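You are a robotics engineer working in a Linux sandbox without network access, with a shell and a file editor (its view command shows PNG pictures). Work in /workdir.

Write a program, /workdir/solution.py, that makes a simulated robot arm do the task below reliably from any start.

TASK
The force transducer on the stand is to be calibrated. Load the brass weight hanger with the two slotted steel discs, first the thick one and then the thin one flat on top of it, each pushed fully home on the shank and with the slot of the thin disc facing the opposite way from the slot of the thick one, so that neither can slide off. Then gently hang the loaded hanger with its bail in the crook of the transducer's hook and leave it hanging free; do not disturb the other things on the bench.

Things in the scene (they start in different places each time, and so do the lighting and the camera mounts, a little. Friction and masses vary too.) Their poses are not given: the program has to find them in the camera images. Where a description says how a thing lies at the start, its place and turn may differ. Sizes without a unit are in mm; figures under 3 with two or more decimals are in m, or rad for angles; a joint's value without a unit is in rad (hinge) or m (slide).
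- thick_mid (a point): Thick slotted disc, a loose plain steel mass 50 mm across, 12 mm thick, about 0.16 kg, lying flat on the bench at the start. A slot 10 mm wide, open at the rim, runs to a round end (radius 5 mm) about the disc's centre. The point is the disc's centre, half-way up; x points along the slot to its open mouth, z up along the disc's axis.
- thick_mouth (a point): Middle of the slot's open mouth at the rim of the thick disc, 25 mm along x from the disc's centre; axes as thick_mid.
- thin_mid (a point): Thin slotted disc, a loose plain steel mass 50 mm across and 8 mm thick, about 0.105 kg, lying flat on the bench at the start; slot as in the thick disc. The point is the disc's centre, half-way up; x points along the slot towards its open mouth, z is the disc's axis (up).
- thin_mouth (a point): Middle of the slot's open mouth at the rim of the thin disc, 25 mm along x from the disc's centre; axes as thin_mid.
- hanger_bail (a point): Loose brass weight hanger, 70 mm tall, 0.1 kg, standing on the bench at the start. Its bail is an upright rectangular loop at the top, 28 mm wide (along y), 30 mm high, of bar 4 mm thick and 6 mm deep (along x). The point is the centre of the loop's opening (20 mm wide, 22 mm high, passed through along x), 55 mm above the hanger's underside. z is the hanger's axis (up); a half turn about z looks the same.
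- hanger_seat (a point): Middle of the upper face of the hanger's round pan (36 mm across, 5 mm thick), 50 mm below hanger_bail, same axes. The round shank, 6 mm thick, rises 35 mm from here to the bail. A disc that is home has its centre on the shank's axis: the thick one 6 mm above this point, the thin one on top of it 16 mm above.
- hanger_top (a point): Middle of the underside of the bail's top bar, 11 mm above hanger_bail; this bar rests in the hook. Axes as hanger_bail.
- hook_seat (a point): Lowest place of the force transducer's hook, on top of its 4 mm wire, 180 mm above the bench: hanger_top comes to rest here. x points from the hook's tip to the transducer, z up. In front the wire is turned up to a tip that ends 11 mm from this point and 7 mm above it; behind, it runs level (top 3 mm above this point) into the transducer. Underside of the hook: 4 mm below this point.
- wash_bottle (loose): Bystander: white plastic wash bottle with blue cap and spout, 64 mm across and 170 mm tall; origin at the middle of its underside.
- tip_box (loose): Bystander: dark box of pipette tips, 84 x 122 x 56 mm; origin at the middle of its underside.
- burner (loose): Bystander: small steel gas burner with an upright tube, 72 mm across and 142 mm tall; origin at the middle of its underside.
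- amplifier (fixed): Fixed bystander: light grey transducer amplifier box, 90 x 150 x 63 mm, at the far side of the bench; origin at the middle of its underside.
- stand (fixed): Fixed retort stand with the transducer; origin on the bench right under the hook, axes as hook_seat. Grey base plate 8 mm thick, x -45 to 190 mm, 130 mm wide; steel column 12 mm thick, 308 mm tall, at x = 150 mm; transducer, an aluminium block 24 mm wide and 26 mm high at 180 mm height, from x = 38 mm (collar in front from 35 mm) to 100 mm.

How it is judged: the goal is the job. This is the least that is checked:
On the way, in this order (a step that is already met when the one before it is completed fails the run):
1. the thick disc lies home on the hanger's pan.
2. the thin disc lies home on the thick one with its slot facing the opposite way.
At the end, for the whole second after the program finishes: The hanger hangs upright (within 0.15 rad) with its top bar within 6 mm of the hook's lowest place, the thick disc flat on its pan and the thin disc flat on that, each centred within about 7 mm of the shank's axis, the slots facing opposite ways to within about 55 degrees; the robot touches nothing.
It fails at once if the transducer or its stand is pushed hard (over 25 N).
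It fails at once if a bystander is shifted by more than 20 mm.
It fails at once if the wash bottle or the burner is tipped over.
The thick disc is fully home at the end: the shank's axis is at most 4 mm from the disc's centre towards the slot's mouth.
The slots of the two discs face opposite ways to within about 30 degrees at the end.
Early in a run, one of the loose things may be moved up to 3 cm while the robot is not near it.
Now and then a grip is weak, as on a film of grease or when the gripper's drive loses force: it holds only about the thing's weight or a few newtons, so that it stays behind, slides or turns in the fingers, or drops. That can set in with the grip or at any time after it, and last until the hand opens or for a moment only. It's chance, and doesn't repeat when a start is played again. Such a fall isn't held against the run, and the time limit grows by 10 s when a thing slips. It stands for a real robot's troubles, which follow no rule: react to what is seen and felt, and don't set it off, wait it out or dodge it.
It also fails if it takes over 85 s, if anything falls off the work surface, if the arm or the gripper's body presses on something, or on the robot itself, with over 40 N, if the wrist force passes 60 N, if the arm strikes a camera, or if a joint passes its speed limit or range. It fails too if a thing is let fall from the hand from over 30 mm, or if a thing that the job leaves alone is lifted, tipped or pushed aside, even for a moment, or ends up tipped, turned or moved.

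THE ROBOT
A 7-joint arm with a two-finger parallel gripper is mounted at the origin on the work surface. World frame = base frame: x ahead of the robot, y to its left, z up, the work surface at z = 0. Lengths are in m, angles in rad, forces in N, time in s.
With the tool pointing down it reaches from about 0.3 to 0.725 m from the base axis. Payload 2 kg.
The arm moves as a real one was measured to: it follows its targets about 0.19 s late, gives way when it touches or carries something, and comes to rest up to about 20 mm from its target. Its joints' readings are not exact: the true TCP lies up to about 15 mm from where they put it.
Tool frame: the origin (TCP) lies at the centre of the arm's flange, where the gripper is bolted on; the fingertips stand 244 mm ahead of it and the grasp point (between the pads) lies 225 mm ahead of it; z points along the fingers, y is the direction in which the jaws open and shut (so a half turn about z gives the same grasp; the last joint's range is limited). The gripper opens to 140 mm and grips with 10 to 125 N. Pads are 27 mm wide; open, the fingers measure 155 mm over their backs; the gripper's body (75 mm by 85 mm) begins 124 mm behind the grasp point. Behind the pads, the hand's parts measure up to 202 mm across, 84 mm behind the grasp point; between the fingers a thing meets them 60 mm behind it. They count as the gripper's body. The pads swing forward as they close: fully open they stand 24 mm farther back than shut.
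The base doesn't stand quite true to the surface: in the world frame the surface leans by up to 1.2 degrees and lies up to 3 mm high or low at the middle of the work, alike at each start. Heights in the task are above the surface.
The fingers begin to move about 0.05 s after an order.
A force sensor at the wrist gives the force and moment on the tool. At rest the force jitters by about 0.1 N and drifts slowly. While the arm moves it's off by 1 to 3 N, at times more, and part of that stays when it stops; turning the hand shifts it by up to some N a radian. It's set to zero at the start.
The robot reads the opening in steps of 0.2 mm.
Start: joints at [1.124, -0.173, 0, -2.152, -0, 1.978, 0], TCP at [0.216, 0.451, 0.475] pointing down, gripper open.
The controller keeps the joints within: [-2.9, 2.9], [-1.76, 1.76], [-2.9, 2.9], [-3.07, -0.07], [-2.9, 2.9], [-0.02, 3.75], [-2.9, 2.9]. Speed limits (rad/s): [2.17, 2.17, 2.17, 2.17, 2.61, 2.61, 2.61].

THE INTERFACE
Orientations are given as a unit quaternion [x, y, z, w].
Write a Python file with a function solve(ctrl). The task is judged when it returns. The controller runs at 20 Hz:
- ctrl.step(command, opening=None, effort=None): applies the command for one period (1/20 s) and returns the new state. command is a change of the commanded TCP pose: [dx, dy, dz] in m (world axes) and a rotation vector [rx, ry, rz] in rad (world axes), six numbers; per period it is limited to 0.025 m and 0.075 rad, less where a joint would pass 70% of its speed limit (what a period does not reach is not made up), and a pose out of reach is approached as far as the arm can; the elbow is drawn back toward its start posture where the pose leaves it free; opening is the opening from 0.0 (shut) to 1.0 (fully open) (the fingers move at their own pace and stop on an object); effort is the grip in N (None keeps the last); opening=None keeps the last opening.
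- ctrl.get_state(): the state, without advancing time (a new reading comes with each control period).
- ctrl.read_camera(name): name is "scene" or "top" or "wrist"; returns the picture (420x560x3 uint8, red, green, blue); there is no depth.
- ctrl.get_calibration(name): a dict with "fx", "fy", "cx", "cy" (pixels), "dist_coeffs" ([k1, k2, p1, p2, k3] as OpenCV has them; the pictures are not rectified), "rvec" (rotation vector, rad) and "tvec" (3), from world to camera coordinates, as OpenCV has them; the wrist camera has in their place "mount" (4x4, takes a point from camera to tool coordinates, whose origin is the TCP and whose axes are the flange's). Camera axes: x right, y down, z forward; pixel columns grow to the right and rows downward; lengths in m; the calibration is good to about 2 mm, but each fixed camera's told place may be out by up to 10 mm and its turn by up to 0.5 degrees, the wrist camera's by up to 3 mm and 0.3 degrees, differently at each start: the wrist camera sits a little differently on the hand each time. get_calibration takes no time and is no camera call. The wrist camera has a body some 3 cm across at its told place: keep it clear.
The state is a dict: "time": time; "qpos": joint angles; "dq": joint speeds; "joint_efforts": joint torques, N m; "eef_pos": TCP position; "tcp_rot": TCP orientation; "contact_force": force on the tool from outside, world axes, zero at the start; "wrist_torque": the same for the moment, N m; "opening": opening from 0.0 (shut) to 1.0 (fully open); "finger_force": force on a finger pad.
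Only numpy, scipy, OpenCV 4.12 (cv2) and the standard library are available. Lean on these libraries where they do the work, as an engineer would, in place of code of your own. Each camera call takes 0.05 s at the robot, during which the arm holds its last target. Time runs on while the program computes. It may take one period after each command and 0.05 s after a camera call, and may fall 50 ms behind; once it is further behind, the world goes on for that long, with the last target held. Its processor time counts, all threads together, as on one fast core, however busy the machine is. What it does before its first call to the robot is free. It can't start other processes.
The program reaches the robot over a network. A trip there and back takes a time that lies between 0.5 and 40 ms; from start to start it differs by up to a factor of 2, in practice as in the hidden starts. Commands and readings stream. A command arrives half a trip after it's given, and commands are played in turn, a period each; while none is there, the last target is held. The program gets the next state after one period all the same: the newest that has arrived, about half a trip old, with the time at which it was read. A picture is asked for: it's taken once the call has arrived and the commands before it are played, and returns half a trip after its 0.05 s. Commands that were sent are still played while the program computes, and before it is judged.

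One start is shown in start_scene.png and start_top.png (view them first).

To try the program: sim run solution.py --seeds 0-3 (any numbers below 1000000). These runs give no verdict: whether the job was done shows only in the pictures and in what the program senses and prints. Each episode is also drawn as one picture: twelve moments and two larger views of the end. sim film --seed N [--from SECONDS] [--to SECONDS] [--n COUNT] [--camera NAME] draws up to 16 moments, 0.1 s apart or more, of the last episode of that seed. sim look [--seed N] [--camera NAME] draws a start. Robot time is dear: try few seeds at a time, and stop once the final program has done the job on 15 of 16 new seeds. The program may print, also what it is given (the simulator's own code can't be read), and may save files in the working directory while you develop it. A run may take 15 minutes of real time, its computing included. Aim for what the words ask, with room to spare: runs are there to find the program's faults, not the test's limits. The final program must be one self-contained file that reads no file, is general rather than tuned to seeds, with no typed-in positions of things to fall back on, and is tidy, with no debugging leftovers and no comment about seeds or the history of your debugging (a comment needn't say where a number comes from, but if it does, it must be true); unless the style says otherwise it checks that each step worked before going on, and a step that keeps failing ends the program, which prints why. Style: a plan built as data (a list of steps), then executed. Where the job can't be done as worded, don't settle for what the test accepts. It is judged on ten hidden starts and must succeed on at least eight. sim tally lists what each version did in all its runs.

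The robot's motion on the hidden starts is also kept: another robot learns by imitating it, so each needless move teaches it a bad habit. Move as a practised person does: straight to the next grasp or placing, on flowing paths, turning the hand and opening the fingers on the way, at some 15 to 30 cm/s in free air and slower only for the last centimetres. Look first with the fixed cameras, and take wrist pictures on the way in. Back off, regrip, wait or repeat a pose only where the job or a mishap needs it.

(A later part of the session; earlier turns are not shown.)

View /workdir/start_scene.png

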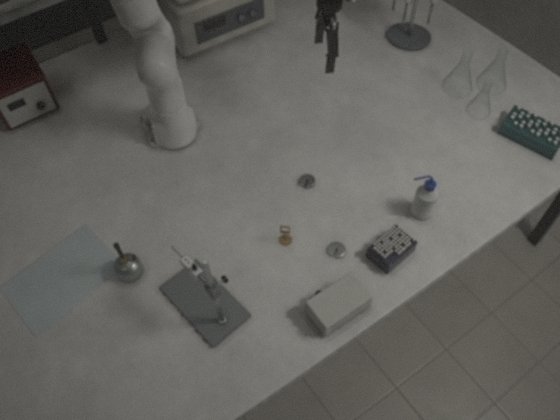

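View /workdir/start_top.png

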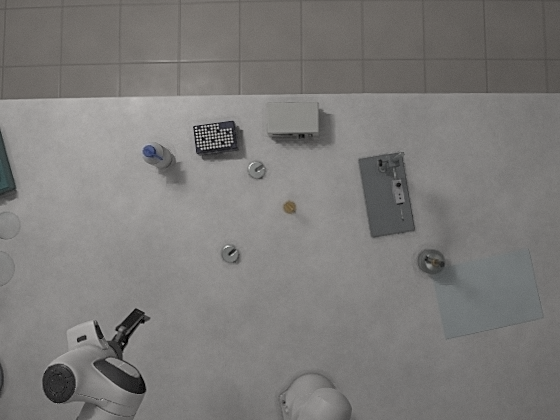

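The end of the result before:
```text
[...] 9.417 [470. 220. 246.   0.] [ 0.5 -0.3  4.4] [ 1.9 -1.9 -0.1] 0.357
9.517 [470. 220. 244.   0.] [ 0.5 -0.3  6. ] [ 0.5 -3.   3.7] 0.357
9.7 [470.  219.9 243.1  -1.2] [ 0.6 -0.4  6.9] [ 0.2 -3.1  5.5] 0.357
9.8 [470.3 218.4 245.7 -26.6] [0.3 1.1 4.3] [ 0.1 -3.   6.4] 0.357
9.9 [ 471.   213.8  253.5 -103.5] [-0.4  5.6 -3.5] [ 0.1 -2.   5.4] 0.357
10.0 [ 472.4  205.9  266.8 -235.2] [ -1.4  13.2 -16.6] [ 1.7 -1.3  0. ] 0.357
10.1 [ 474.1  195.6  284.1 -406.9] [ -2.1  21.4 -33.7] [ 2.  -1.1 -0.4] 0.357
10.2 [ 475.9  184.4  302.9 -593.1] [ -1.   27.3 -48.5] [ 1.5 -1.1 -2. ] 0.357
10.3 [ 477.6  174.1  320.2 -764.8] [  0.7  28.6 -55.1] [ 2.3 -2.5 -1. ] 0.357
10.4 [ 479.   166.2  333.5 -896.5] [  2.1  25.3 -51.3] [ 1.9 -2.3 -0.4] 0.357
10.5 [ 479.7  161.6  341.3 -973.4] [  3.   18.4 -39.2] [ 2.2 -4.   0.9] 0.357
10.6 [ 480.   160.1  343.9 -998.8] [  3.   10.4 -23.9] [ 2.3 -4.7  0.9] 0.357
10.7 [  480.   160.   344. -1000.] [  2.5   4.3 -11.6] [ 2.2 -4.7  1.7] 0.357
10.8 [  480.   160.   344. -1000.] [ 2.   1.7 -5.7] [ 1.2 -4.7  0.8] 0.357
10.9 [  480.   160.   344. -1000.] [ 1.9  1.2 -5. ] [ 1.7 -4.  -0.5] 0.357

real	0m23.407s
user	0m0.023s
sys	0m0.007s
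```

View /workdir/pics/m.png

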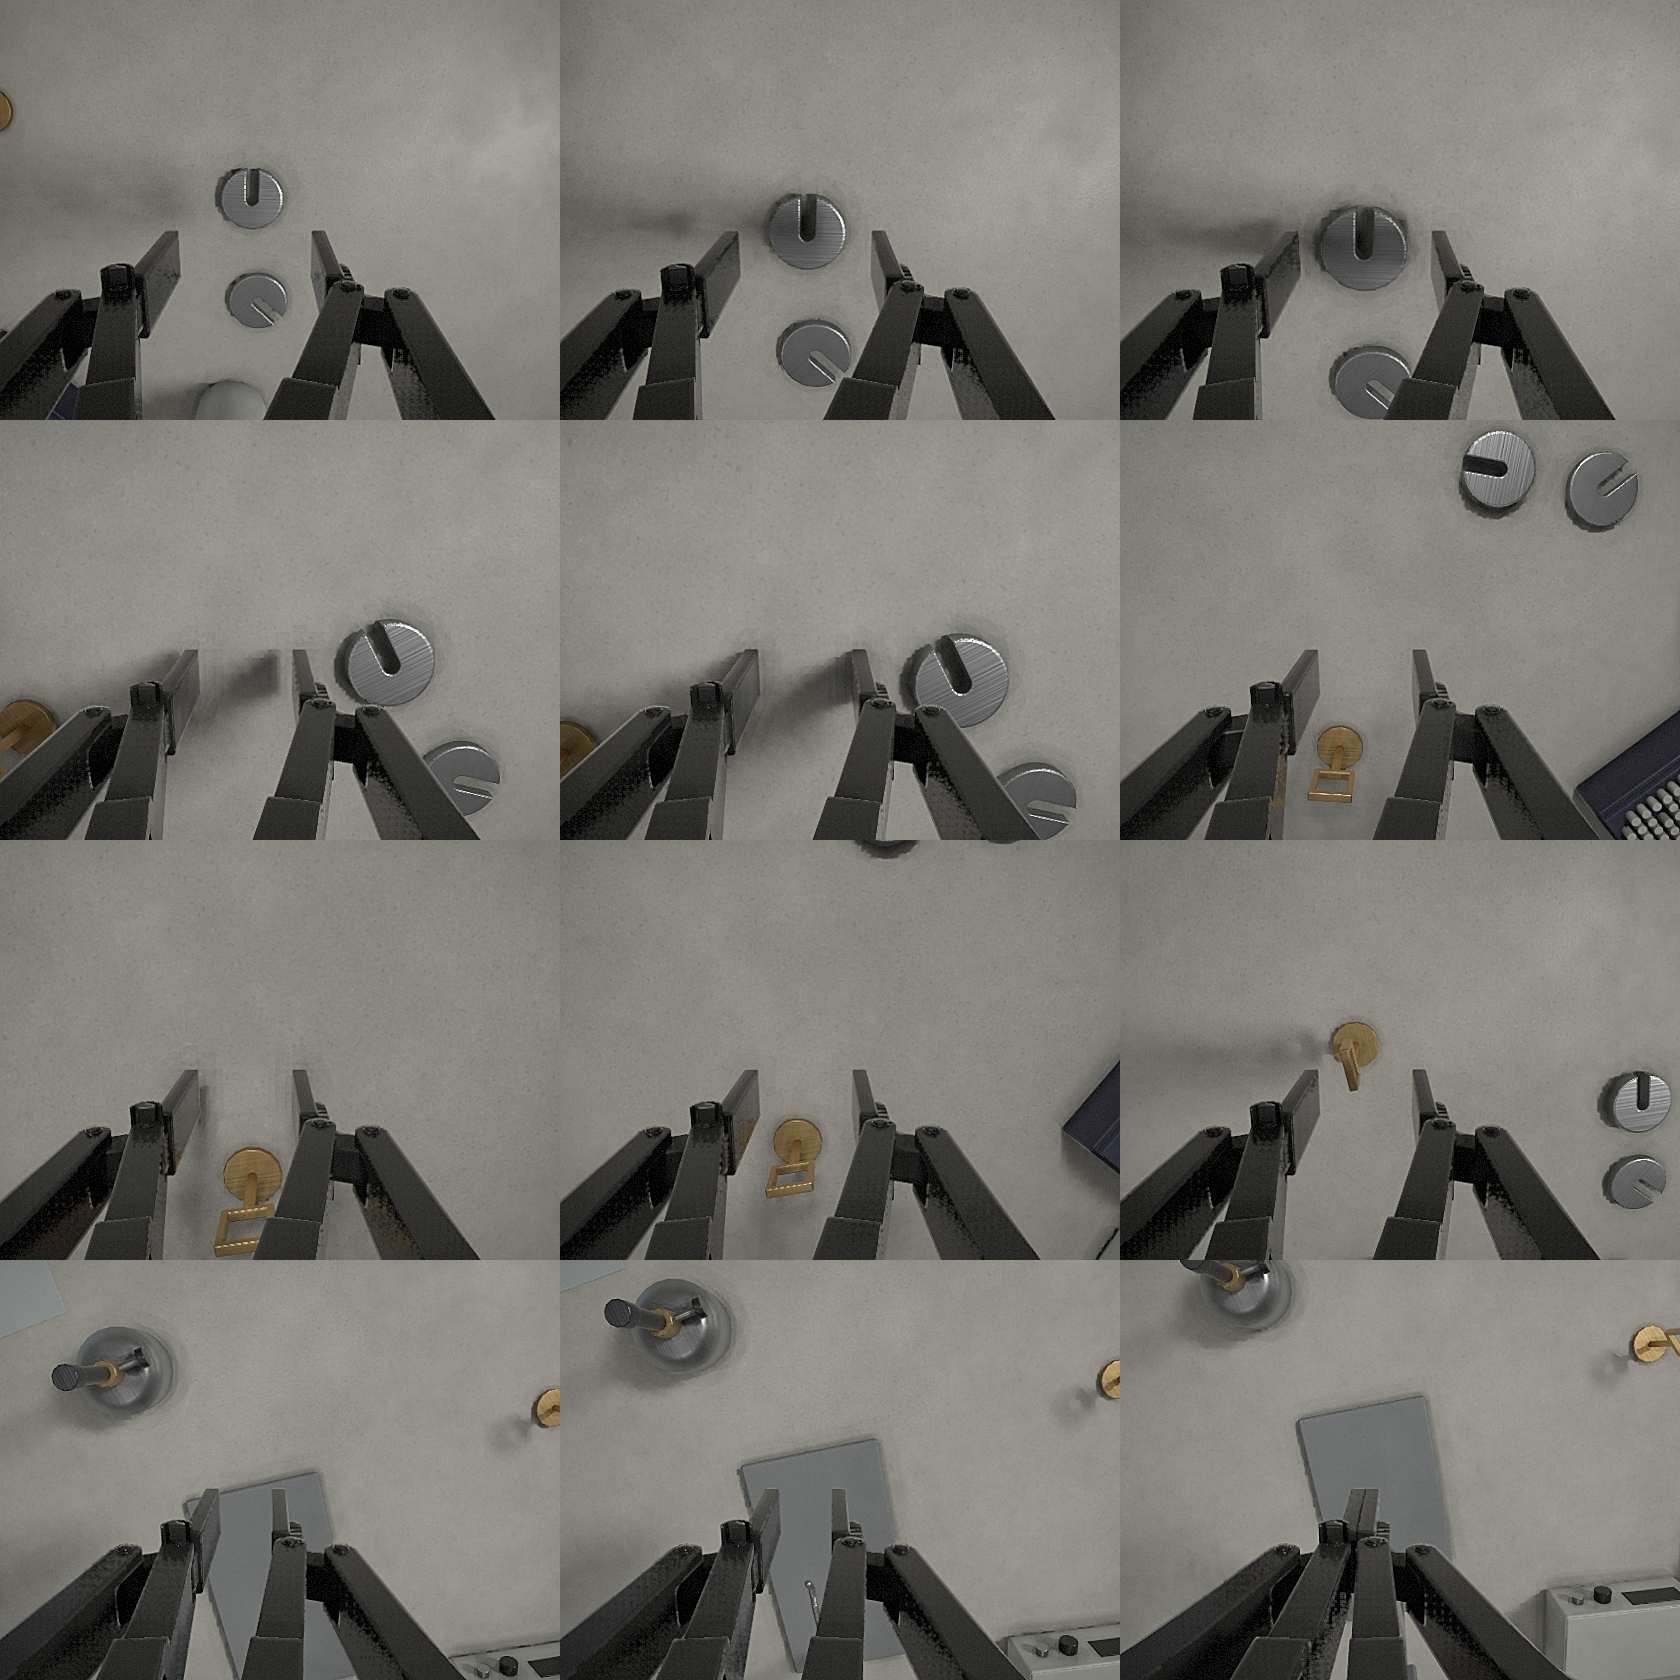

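```bash
cd /workdir; cat > kin.py <<'E'
import numpy as np
from scipy.spatial.transform import Rotation as Ro
DH=[(0,.333,0),(0,0,-np.pi/2),(0,.316,np.pi/2),(.0825,0,np.pi/2),(-.0825,.384,-np.pi/2),(0,0,np.pi/2),(.088,.107,np.pi/2)]
def fk(q):
    T=np.eye(4);Z=[];P=[]
    for (a,d,al),t in zip(DH,q):
        c,s,ca,sa=np.cos(t),np.sin(t),np.cos(al),np.sin(al)
        T=T@np.array([[c,-s,0,a],[s*ca,c*ca,-sa,-d*sa],[s*sa,c*sa,ca,d*ca],[0,0,0,1]]);Z.append(T[:3,2]);P.append(T[:3,3])
    Z=np.array(Z);P=np.array(P)
    return T,np.vstack([np.cross(Z,T[:3,3]-P).T,Z.T])
E
cat > t1.py <<'E'
import pickle,cv2
from kin import *
np.set_printoptions(precision=1,suppress=True,linewidth=200)
d=pickle.load(open('data/p1.pkl','rb'))
q0=np.array([1.124,-.173,0,-2.152,0,1.978,0]);print(fk(q0)[0][:3,3]*1000)
yaw=1.124;prev=1.124
for i,(c,s) in enumerate(d['log']):
    yaw+=np.clip(c[3]-prev,-.075,.075);prev=c[3]
    T,J=fk(s['qpos'])
    Rc=Ro.from_euler('z',yaw)*Ro.from_euler('x',np.pi)
    e=np.r_[c[:3]-T[:3,3],(Rc*Ro.from_matrix(T[:3,:3]).inv()).as_rotvec()]
    if i%4==0: print('%.2f'%s['time'],(T[:3,3]-s['eef_pos'])*1e3,np.linalg.pinv(J)@e*1e3,s['dq']*1e3, s['qpos'][2].round(4))
P=d['pics'];R=[p for p in P if p[0]!='mov']
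def crop(im,u,v,r=65):return cv2.resize(im[v-r:v+r,u-r:u+r],None,fx=4,fy=4,interpolation=cv2.INTER_CUBIC)
a=np.hstack([crop(R[2][3],243,248),crop(R[2][3],255,355),crop(R[4][3],400,260)])
b=np.hstack([crop(R[6][3],250,355),crop(R[8][3],235,215),crop(R[10][3],255,345)])
c=np.hstack([P[i][3][:,20:540] for i in (2,3,4)])
cv2.imwrite('pics/m.png',np.vstack([a,b,c])[...,::-1])
E
python3 t1.py
```

View /workdir/pics/m.png

```text
[216.  450.9 474.7]
0.03 [-0. -0. -0.] [-0.  -2.7 -0.   0.9  0.   0.1  0.1] [ 2.   0.5 -0.8 -1.4  0.4  1.3  2.2] -0.0
0.32 [-0. -0. -0.] [-8.2 -2.2 -8.2 -5.3 -1.7  7.   1.6] [ -0.9  -0.3 -20.9  -5.4   1.1  -0.6   0.2] -0.0008
0.60 [-0. -0. -0.] [-27.9   1.4 -26.7 -19.4  -8.8  30.8   7.6] [ -99.6   17.3 -129.3  -59.4    2.6   43.    -0.9] -0.02
0.88 [-0. -0. -0.] [-42.9  15.1 -40.1 -18.8 -17.   44.9  15. ] [-240.3   89.3 -217.9  -74.4   -0.8  171.    -1.5] -0.0609
1.16 [-0.  0. -0.] [-49.9  41.3 -47.4   3.2 -17.7  47.6  21.3] [-307.1  203.8 -256.1   -0.7    0.1  227.1   -1.2] -0.1159
1.44 [-0.  0. -0.] [-39.6  68.8 -39.5  49.   -2.1  26.8  24.5] [-307.   276.2 -220.7   66.1    0.5  208.7    2.9] -0.1758
1.73 [-0. -0. -0.] [-25.4  69.6 -25.1  65.9  19.7  10.4  22.9] [-238.1  295.3 -111.4  202.    28.7   91.3   -0.6] -0.2155
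2.00 [-0. -0. -0.] [-11.2  41.6 -10.   48.9  19.    1.8  22.2] [-156.5  190.5   -3.   152.7   44.4   28.9   15.7] -0.2291
2.28 [-0. -0. -0.] [-1.  14.5 -0.7 26.7 13.7 -0.2 20.6] [-24.   44.9   2.   40.1   1.4  -4.3  12.3] -0.2293
2.48 [-0. -0. -0.] [-0.1 11.7  0.2 23.1 13.2 -0.2 18.9] [-32.7  -1.5  33.7   5.4   2.9  -1.7   8.7] -0.228
2.68 [-0. -0. -0.] [-0.3 11.4 -0.2 22.4 11.6 -0.1 18.4] [-67.7   1.7  66.    0.2   4.   -0.9   3.6] -0.2166
2.97 [-0. -0. -0.] [ 0.1 11.1 -0.3 21.9  8.9  0.3 19.5] [-60.6  -3.7  58.8  -0.1   0.2   2.2  -0.4] -0.1978
3.17 [-0. -0. -0.] [ 0.5 18.3  0.3 -2.6  9.7 32.2 19.3] [-49.3   5.   52.4  -1.3   0.2   2.3   2.9] -0.1892
3.37 [-0. -0. -0.] [  1.   27.9   1.4 -57.1  13.2  93.6  18. ] [-53.4 103.1  59.3 -93.4   1.8 221.7   2.8] -0.1776
3.57 [-0. -0. -0.] [  0.5  22.9   2.  -53.7  17.3  85.9  15.9] [ -51.6  179.    65.1 -242.     1.9  394.4    2.2] -0.1647
3.77 [-0. -0. -0.] [ -0.3  -3.1   0.9 -16.4  16.2  30.2  15.3] [ -45.9  121.6   57.1 -116.3    0.8  200.4    1.7] -0.1524
3.97 [-0. -0. -0.] [ -0.2 -12.7   0.3  -7.9  14.3  14.2  15.7] [-43.6  -0.9  41.8  -1.2  -3.1  25.9   2.5] -0.1426
4.17 [-0. -0. -0.] [  0.4 -12.9   0.2  -7.9  12.3  11.9  16.8] [-44.8  -3.6  40.9  -0.6   0.8   5.8   4.1] -0.1343
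4.45 [-0. -0. -0.] [  0.9 -12.8  -0.2  -8.1   9.7  12.   17.9] [-32.3  -0.7  34.2   5.1   2.4   2.2   5. ] -0.1232
4.65 [-0. -0. -0.] [  0.3   6.9   0.5 -16.   12.   39.1  16.1] [-28.9   1.2  29.3  -0.1   0.1  10.2   5.4] -0.1182
4.85 [-0. -0. -0.] [ -0.6  34.7   1.6 -19.7  15.8  65.1  13.6] [-39.4  86.   38.  -80.2  -0.3 186.3   2.5] -0.111
5.05 [-0. -0. -0.] [-0.6 13.7  1.4 -5.7 15.3 31.5 13.9] [-34.9 167.9  36.2 -36.1  -0.9 171.1  -0.6] -0.1032
5.25 [-0. -0. -0.] [-0.2 -7.1  0.8 -4.1 13.6 13.7 14.9] [-25.9  25.7  26.3  -1.1   2.1  24.1   1.3] -0.0968
5.45 [-0. -0. -0.] [ 0.3 -7.9  0.4 -4.1 11.9 11.9 15.9] [-24.1  -0.4  26.1   0.4   3.7  -0.1   3.1] -0.0916
5.73 [-0. -0. -0.] [ 0.8 -8.2 -0.3 -4.3  9.7 11.6 17.3] [-18.1   3.9  23.6   0.9   0.6   1.    1.3] -0.0848
6.01 [-0. -0. -0.] [ -1.3 -19.   -9.5 -20.6  11.2  16.9  46.3] [-28.   -4.8   0.1   2.4  -0.1   1.3 123.5] -0.0821
6.29 [-0. -0. -0.] [ -6.2 -49.2 -25.5 -59.3  14.5  26.7  91.4] [-102.4  -18.1  -34.6  -96.6    0.7   55.3  403.1] -0.0833
6.58 [-0. -0. -0.] [ -7.1 -64.1 -27.9 -70.6  17.4  26.4 102.7] [ -89.6 -126.1 -132.8 -187.5   -4.7   55.5  510.2] -0.107
6.85 [-0. -0. -0.] [ -3.5 -49.4 -15.8 -51.1  14.6  21.9  71. ] [ -78.1 -106.8  -69.3 -142.7   -2.4   34.9  379.6] -0.1318
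7.13 [-0. -0. -0.] [  0.5 -33.4  -2.6 -29.3  11.2  16.1  26.9] [-19.7 -27.7   3.5 -39.6  -0.4  14.   89.4] -0.1384
7.33 [-0. -0. -0.] [  0.2 -31.   -1.3 -25.9  10.6  14.8  18.2] [-2.4  1.7  1.3 -4.9  1.   3.  21.7] -0.1383
7.53 [-0. -0. -0.] [  0.6 -31.   -0.7 -25.7  10.5  14.5  16.9] [-12.2   2.8  -0.1   0.3  -0.8   0.3   0.6] -0.1383
7.82 [-0. -0. -0.] [  1.5 -29.1  -0.2 -26.1   9.2  16.8  17.6] [-36.4   0.4  35.    2.   -1.5  -0.4   2.6] -0.131
8.02 [-0. -0. -0.] [  1.3 -21.1   0.  -26.5   9.8  24.4  17. ] [-27.4   4.3  33.2 -18.5  -1.4  27.6   2.8] -0.1258
8.22 [-0. -0. -0.] [  1.1 -13.    0.1 -22.    9.8  26.5  16.8] [-36.8  -2.6  36.5 -34.4  -0.2  42.2   1.5] -0.1187
8.42 [-0. -0. -0.] [  1.   -4.8   0.2 -16.3   9.8  27.5  16.9] [-35.    1.5  34.8 -32.   -0.8  41.6   2. ] -0.1115
8.62 [-0. -0. -0.] [  1.    3.4   0.3 -11.    9.6  28.7  16.9] [-32.9   3.   32.5 -28.8  -3.1  43.6   4.3] -0.1049
8.82 [-0. -0. -0.] [ 1.   8.1  0.4 -7.9  9.6 29.2 16.9] [-30.1  30.3  28.6 -11.2  -0.8  45.5  -1.2] -0.0987
9.02 [-0. -0. -0.] [ 1.   8.3  0.3 -7.2  9.5 28.8 16.8] [-24.4  43.5  29.8  -5.    0.7  51.4   2.7] -0.093
9.22 [-0. -0. -0.] [ 1.1  7.9  0.3 -7.2  9.5 28.5 16.7] [-24.1  44.7  27.   -3.3  -0.4  48.3   5.9] -0.0877
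9.42 [-0. -0. -0.] [ 1.1  7.9  0.3 -7.3  9.4 28.6 16.6] [-23.4  43.8  25.5  -3.4  -0.5  48.2  -0.4] -0.0827
9.70 [-0. -0. -0.] [ 1.6 13.3  0.1 -7.7  8.4 33.8 18.3] [-20.5   0.7  16.1   2.8  -0.7  -0.7  -0.1] -0.077
9.90 [-0. -0. -0.] [  6.5 -12.9 -16.1 -11.4  10.1  10.7 104.1] [ -4.4   1.5   3.3  -2.2   3.2  10.7 112.1] -0.075
10.10 [-0. -0. -0.] [ 11.  -90.  -50.4 -22.   11.4 -58.3 258.1] [-36.1 -21.1 -37.1   0.3   0.8  -0.1 853.6] -0.0757
10.30 [ 0. -0. -0.] [   7.2 -143.8  -58.9  -24.    -2.9 -119.7  308.4] [ -48.8 -328.8 -166.6   -1.1    5.4 -319.8 1211.7] -0.1004
10.50 [ 0.  0. -0.] [ -1.8 -97.8 -30.4  -6.4 -22.2 -94.3 257.4] [-106.9 -458.1 -104.     1.3   -0.6 -414.3 1209.2] -0.1285
10.70 [ 0.  0. -0.] [ -1.8 -28.6  -4.3   2.  -24.1 -41.5  99.6] [ -74.1 -214.5   -3.9    1.9   -4.1 -181.2  546.2] -0.1372
10.90 [ 0.  0. -0.] [ -0.2 -12.6  -0.3   2.7 -23.3 -27.8  44.8] [ -2.4  -2.7   2.6  -1.2   1.3 -23.9 106.2] -0.1371
11.10 [ 0.  0. -0.] [ -0.  -12.6  -0.2   2.8 -23.1 -26.2  35.4] [-13.4  -1.    8.8   2.3   2.4  -5.5  12.6] -0.137
11.38 [ 0.  0. -0.] [  0.3 -12.3   0.2   2.7 -22.9 -25.6  34.6] [-34.8  -2.6  31.7  -2.6   0.    1.9   3.6] -0.1293
11.58 [ 0.  0. -0.] [ -4.8  14.   -5.   -2.  -17.9   5.2  62.5] [-30.9  -3.4  24.8  -0.1   0.3   3.   49.3] -0.1245
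11.78 [-0.  0. -0.] [-12.9  70.6 -14.   -9.2  -4.8  78.9 103.4] [-83.2 134.2   2.3 -21.3   2.   69.  277.7] -0.1224
11.98 [-0.  0. -0.] [ -8.8  76.9 -13.6   1.2   7.9  81.1  89.8] [-128.4  362.    -1.9  -24.1    1.2  350.4  365. ] -0.1224
12.18 [-0. -0. -0.] [-0.1 19.2 -3.8  7.4 10.4 25.6 40.7] [-67.3 262.6   1.5   0.7   0.6 208.6 176.6] -0.1224
12.38 [-0. -0. -0.] [ 1.8 -5.   0.1  7.5  9.8  6.4 22.6] [-1.7  1.6 -1.2  1.  -1.4  7.8 43.4] -0.1224
12.58 [-0. -0. -0.] [ 1.2 -5.1 -0.   7.2  8.9  4.9 18.5] [-26.   -0.7  26.3  -1.3  -0.1   4.3  11.1] -0.1193
12.86 [-0. -0. -0.] [ 1.3 -6.1 -0.5  7.3  6.8  3.6 18.7] [-31.1   2.6  32.    2.2  -0.2   4.1   0.7] -0.1107
13.06 [-0. -0. -0.] [  3.4 -63.4  -3.5  16.2  -5.  -63.   26.5] [-17.9  -0.5  20.3  25.5  -0.   -3.    2. ] -0.1064
13.26 [-0. -0. -0.] [   4.9 -129.3   -6.6   23.4  -21.4 -147.3   36.1] [ -18.1 -249.2   18.3  161.4    0.7 -398.9   14.1] -0.1021
13.54 [ 0.  0. -0.] [  1.1 -30.   -1.2   4.3 -20.5 -44.3  32.5] [ -27.2 -283.5   23.    30.8   -1.1 -233.7    0.7] -0.0958
13.82 [ 0.  0. -0.] [ -1.2  -7.4  -1.2   5.3 -18.6 -25.8 -25.9] [-16.    1.4  23.7  -1.6 -23.2  -6.5   0.5] -0.0906
14.10 [ 0.  0. -0.] [  -7.8   -8.2   -5.7    7.6  -11.7  -28.5 -170.3] [ -36.6    4.5    4.9   -0.6    2.9    0.3 -709.7] -0.0862
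14.38 [ 0.  0. -0.] [ -10.4   -9.3   -7.4   11.9  -11.   -33.9 -232. ] [  -79.6     3.8     1.8     0.1    -0.7    -2.1 -1208.4] -0.0862
14.67 [ 0.  0. -0.] [ -11.9   -9.9   -8.8   17.8  -11.   -40.4 -239.5] [  -93.      1.     -2.1     1.7    -0.2     2.5 -1267.4] -0.0862
14.95 [ 0.  0. -0.] [ -11.8   -9.6   -8.7   22.6  -11.1  -44.6 -239.1] [  -88.5     1.1    -2.4    21.1    -0.3   -15.  -1267.3] -0.0862
15.23 [ 0.  0. -0.] [  -9.6   -8.7   -6.9   21.8  -11.2  -43.2 -209.3] [  -68.4    -1.3     4.3    23.9     0.8   -18.7 -1191. ] -0.0862
15.51 [ 0.  0. -0.] [  -6.    -8.1   -4.7   20.2  -12.   -40.6 -109.9] [ -34.9    0.2   -0.4   11.9    4.6  -10.  -668.2] -0.0862
15.79 [ 0.  0. -0.] [ -3.3  -8.   -3.1  18.9 -12.7 -38.7 -30.7] [  -6.    -0.2    0.3    3.8   -1.8   -4.8 -121.5] -0.0862
15.99 [ 0.  0. -0.] [ -3.   -8.1  -3.   18.8 -12.8 -38.4 -19.6] [ -0.6  -1.4  -0.3  -1.6   0.9  -0.5 -19.7] -0.0862
16.19 [ 0.  0. -0.] [ -2.5  -8.1  -2.5  18.8 -12.8 -38.3 -17.4] [-7.4 -1.4  2.3  0.5  0.6 -1.  -6.3] -0.0862
16.48 [ 0.  0. -0.] [ -2.   -8.1  -2.   18.8 -12.9 -38.3 -16.3] [-19.1   1.5  19.5  -0.4   2.4   0.9  -1.1] -0.0836
16.75 [ 0.  0. -0.] [ -6.  -11.7  -6.   17.3 -13.2 -40.3 -16.8] [-25.1   0.3   6.    5.5  -1.1  -5.7  -1.8] -0.0802
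17.03 [ 0.  0. -0.] [-16.3 -25.2 -16.3  11.2 -14.4 -45.8 -18.8] [-116.5   -3.9   -2.5   10.5    1.2  -27.8   -8. ] -0.08
17.32 [ 0.  0. -0.] [-28.8 -37.4 -28.8   7.6 -16.8 -52.5 -21.2] [-172.3  -63.1  -90.     7.9   -2.9  -76.6  -20.6] -0.0857
17.60 [ 0.  0. -0.] [-36.6 -33.5 -36.6  17.  -18.1 -58.1 -21.4] [-224.3  -70.9 -168.3   48.6  -20.3 -115.1  -37. ] -0.1169
17.88 [ 0.  0. -0.] [-38.9 -19.1 -38.9  35.3 -17.4 -62.9 -20.2] [-264.1  -18.1 -179.1  134.2  -12.4 -143.3  -41.7] -0.1585
18.16 [ 0.  0. -0.] [-37.2   2.2 -37.4  56.7 -14.1 -65.6 -19.3] [-262.    -2.  -159.3  178.5    0.2 -156.5  -30.1] -0.1983
18.44 [ 0.  0. -0.] [-27.1  30.9 -27.7  72.8  -5.9 -59.6 -19.1] [-236.4   43.4 -107.6  207.6   -1.6 -139.1  -20. ] -0.2317
18.73 [ 0.  0. -0.] [-17.4  36.3 -17.6  69.2   2.1 -52.7 -18.9] [-178.   105.8  -31.1  197.9   -1.4  -91.4    1. ] -0.2482
19.00 [ 0. -0. -0.] [ -8.9  24.5  -8.4  51.7   5.5 -45.  -19.6] [-95.9  68.    2.7 112.8   0.1 -53.2  -1.1] -0.2512
19.28 [ 0. -0. -0.] [ -2.6  14.8  -1.8  36.8   5.6 -38.4 -19.4] [-32.1  18.7  18.   25.1  -1.2 -10.4   1.4] -0.2507
19.48 [ 0. -0. -0.] [ -2.1  13.3  -1.3  34.7   5.3 -37.3 -19.2] [-55.7  -1.2  60.6   1.8  -2.7  -0.9   3.5] -0.2446
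19.68 [ 0. -0. -0.] [ -2.5  13.1  -1.7  34.5   4.5 -37.1 -18.6] [-75.5   2.2  71.    2.7  -2.7  -4.4   0.9] -0.2303
19.97 [ 0. -0. -0.] [ -2.3  13.4  -1.6  35.    3.6 -37.2 -17.8] [-65.4   1.   61.1   1.    1.6   0.4  -1.1] -0.2101
20.17 [ 0. -0. -0.] [  1.5  44.6   2.5  73.   10.1 -44.7 -12.6] [-48.5  14.3  60.3  25.3  -0.7  -9.8  -0.2] -0.2008
20.37 [ 0. -0. -0.] [  4.2  79.3   6.2 113.3  19.2 -53.   -3.8] [-31.3 169.5  93.2 232.8   1.  -49.9  -1.9] -0.1857
20.57 [ 0. -0. -0.] [ -1.7  45.5   1.1  72.4  18.1 -46.8  -1.1] [-26.2 222.6  79.2 262.3   8.8 -49.9  -3.2] -0.1678
20.77 [ 0. -0. -0.] [ -3.9  15.4  -1.2  41.   15.9 -41.4   0. ] [-51.7  74.9  50.8  72.1  -0.3 -10.6   1.9] -0.1553
20.97 [ 0. -0. -0.] [ -2.6  10.4  -0.3  35.   14.3 -38.6   1.2] [-51.8  -0.7  41.5  15.4   0.4  -9.2  -2.4] -0.1463
21.25 [ 0. -0. -0.] [ -1.9  10.4  -0.1  33.6  12.4 -37.5   2.6] [-38.8  -0.1  34.9  -0.6  -2.2   2.2  -0.7] -0.134
21.45 [ 0. -0. -0.] [  0.5  22.5   2.   67.7  12.8 -59.3   7.8] [-27.9   1.3  33.7  19.5   0.4 -23.5  -0.9] -0.1284
21.65 [ 0. -0. -0.] [  4.8  49.8   5.6 132.6  14.5 -96.3  19.8] [ -16.8   61.7   52.9  246.3   -2.2 -188.2   -2.3] -0.1194
21.85 [ 0. -0. -0.] [  3.5  58.9   4.  135.3  15.3 -92.   25.4] [   1.8  146.    64.1  442.3    2.9 -277.9   48.5] -0.1075
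22.05 [ 0. -0. -0.] [ -1.6  37.4  -0.4  73.4  14.3 -54.2  18.4] [  -9.9  123.7   39.2  284.    -1.  -154.8   27.8] -0.0969
22.25 [ 0. -0. -0.] [ -2.4  20.4  -1.3  44.   13.1 -40.   17. ] [-32.9  52.2  25.1  55.    0.8 -24.7   1.4] -0.091
22.45 [ 0. -0. -0.] [ -1.1  14.3  -0.6  39.2  11.9 -38.5  17.8] [-25.2  12.7  22.3   8.1   2.7   0.4  -0.9] -0.0865
```

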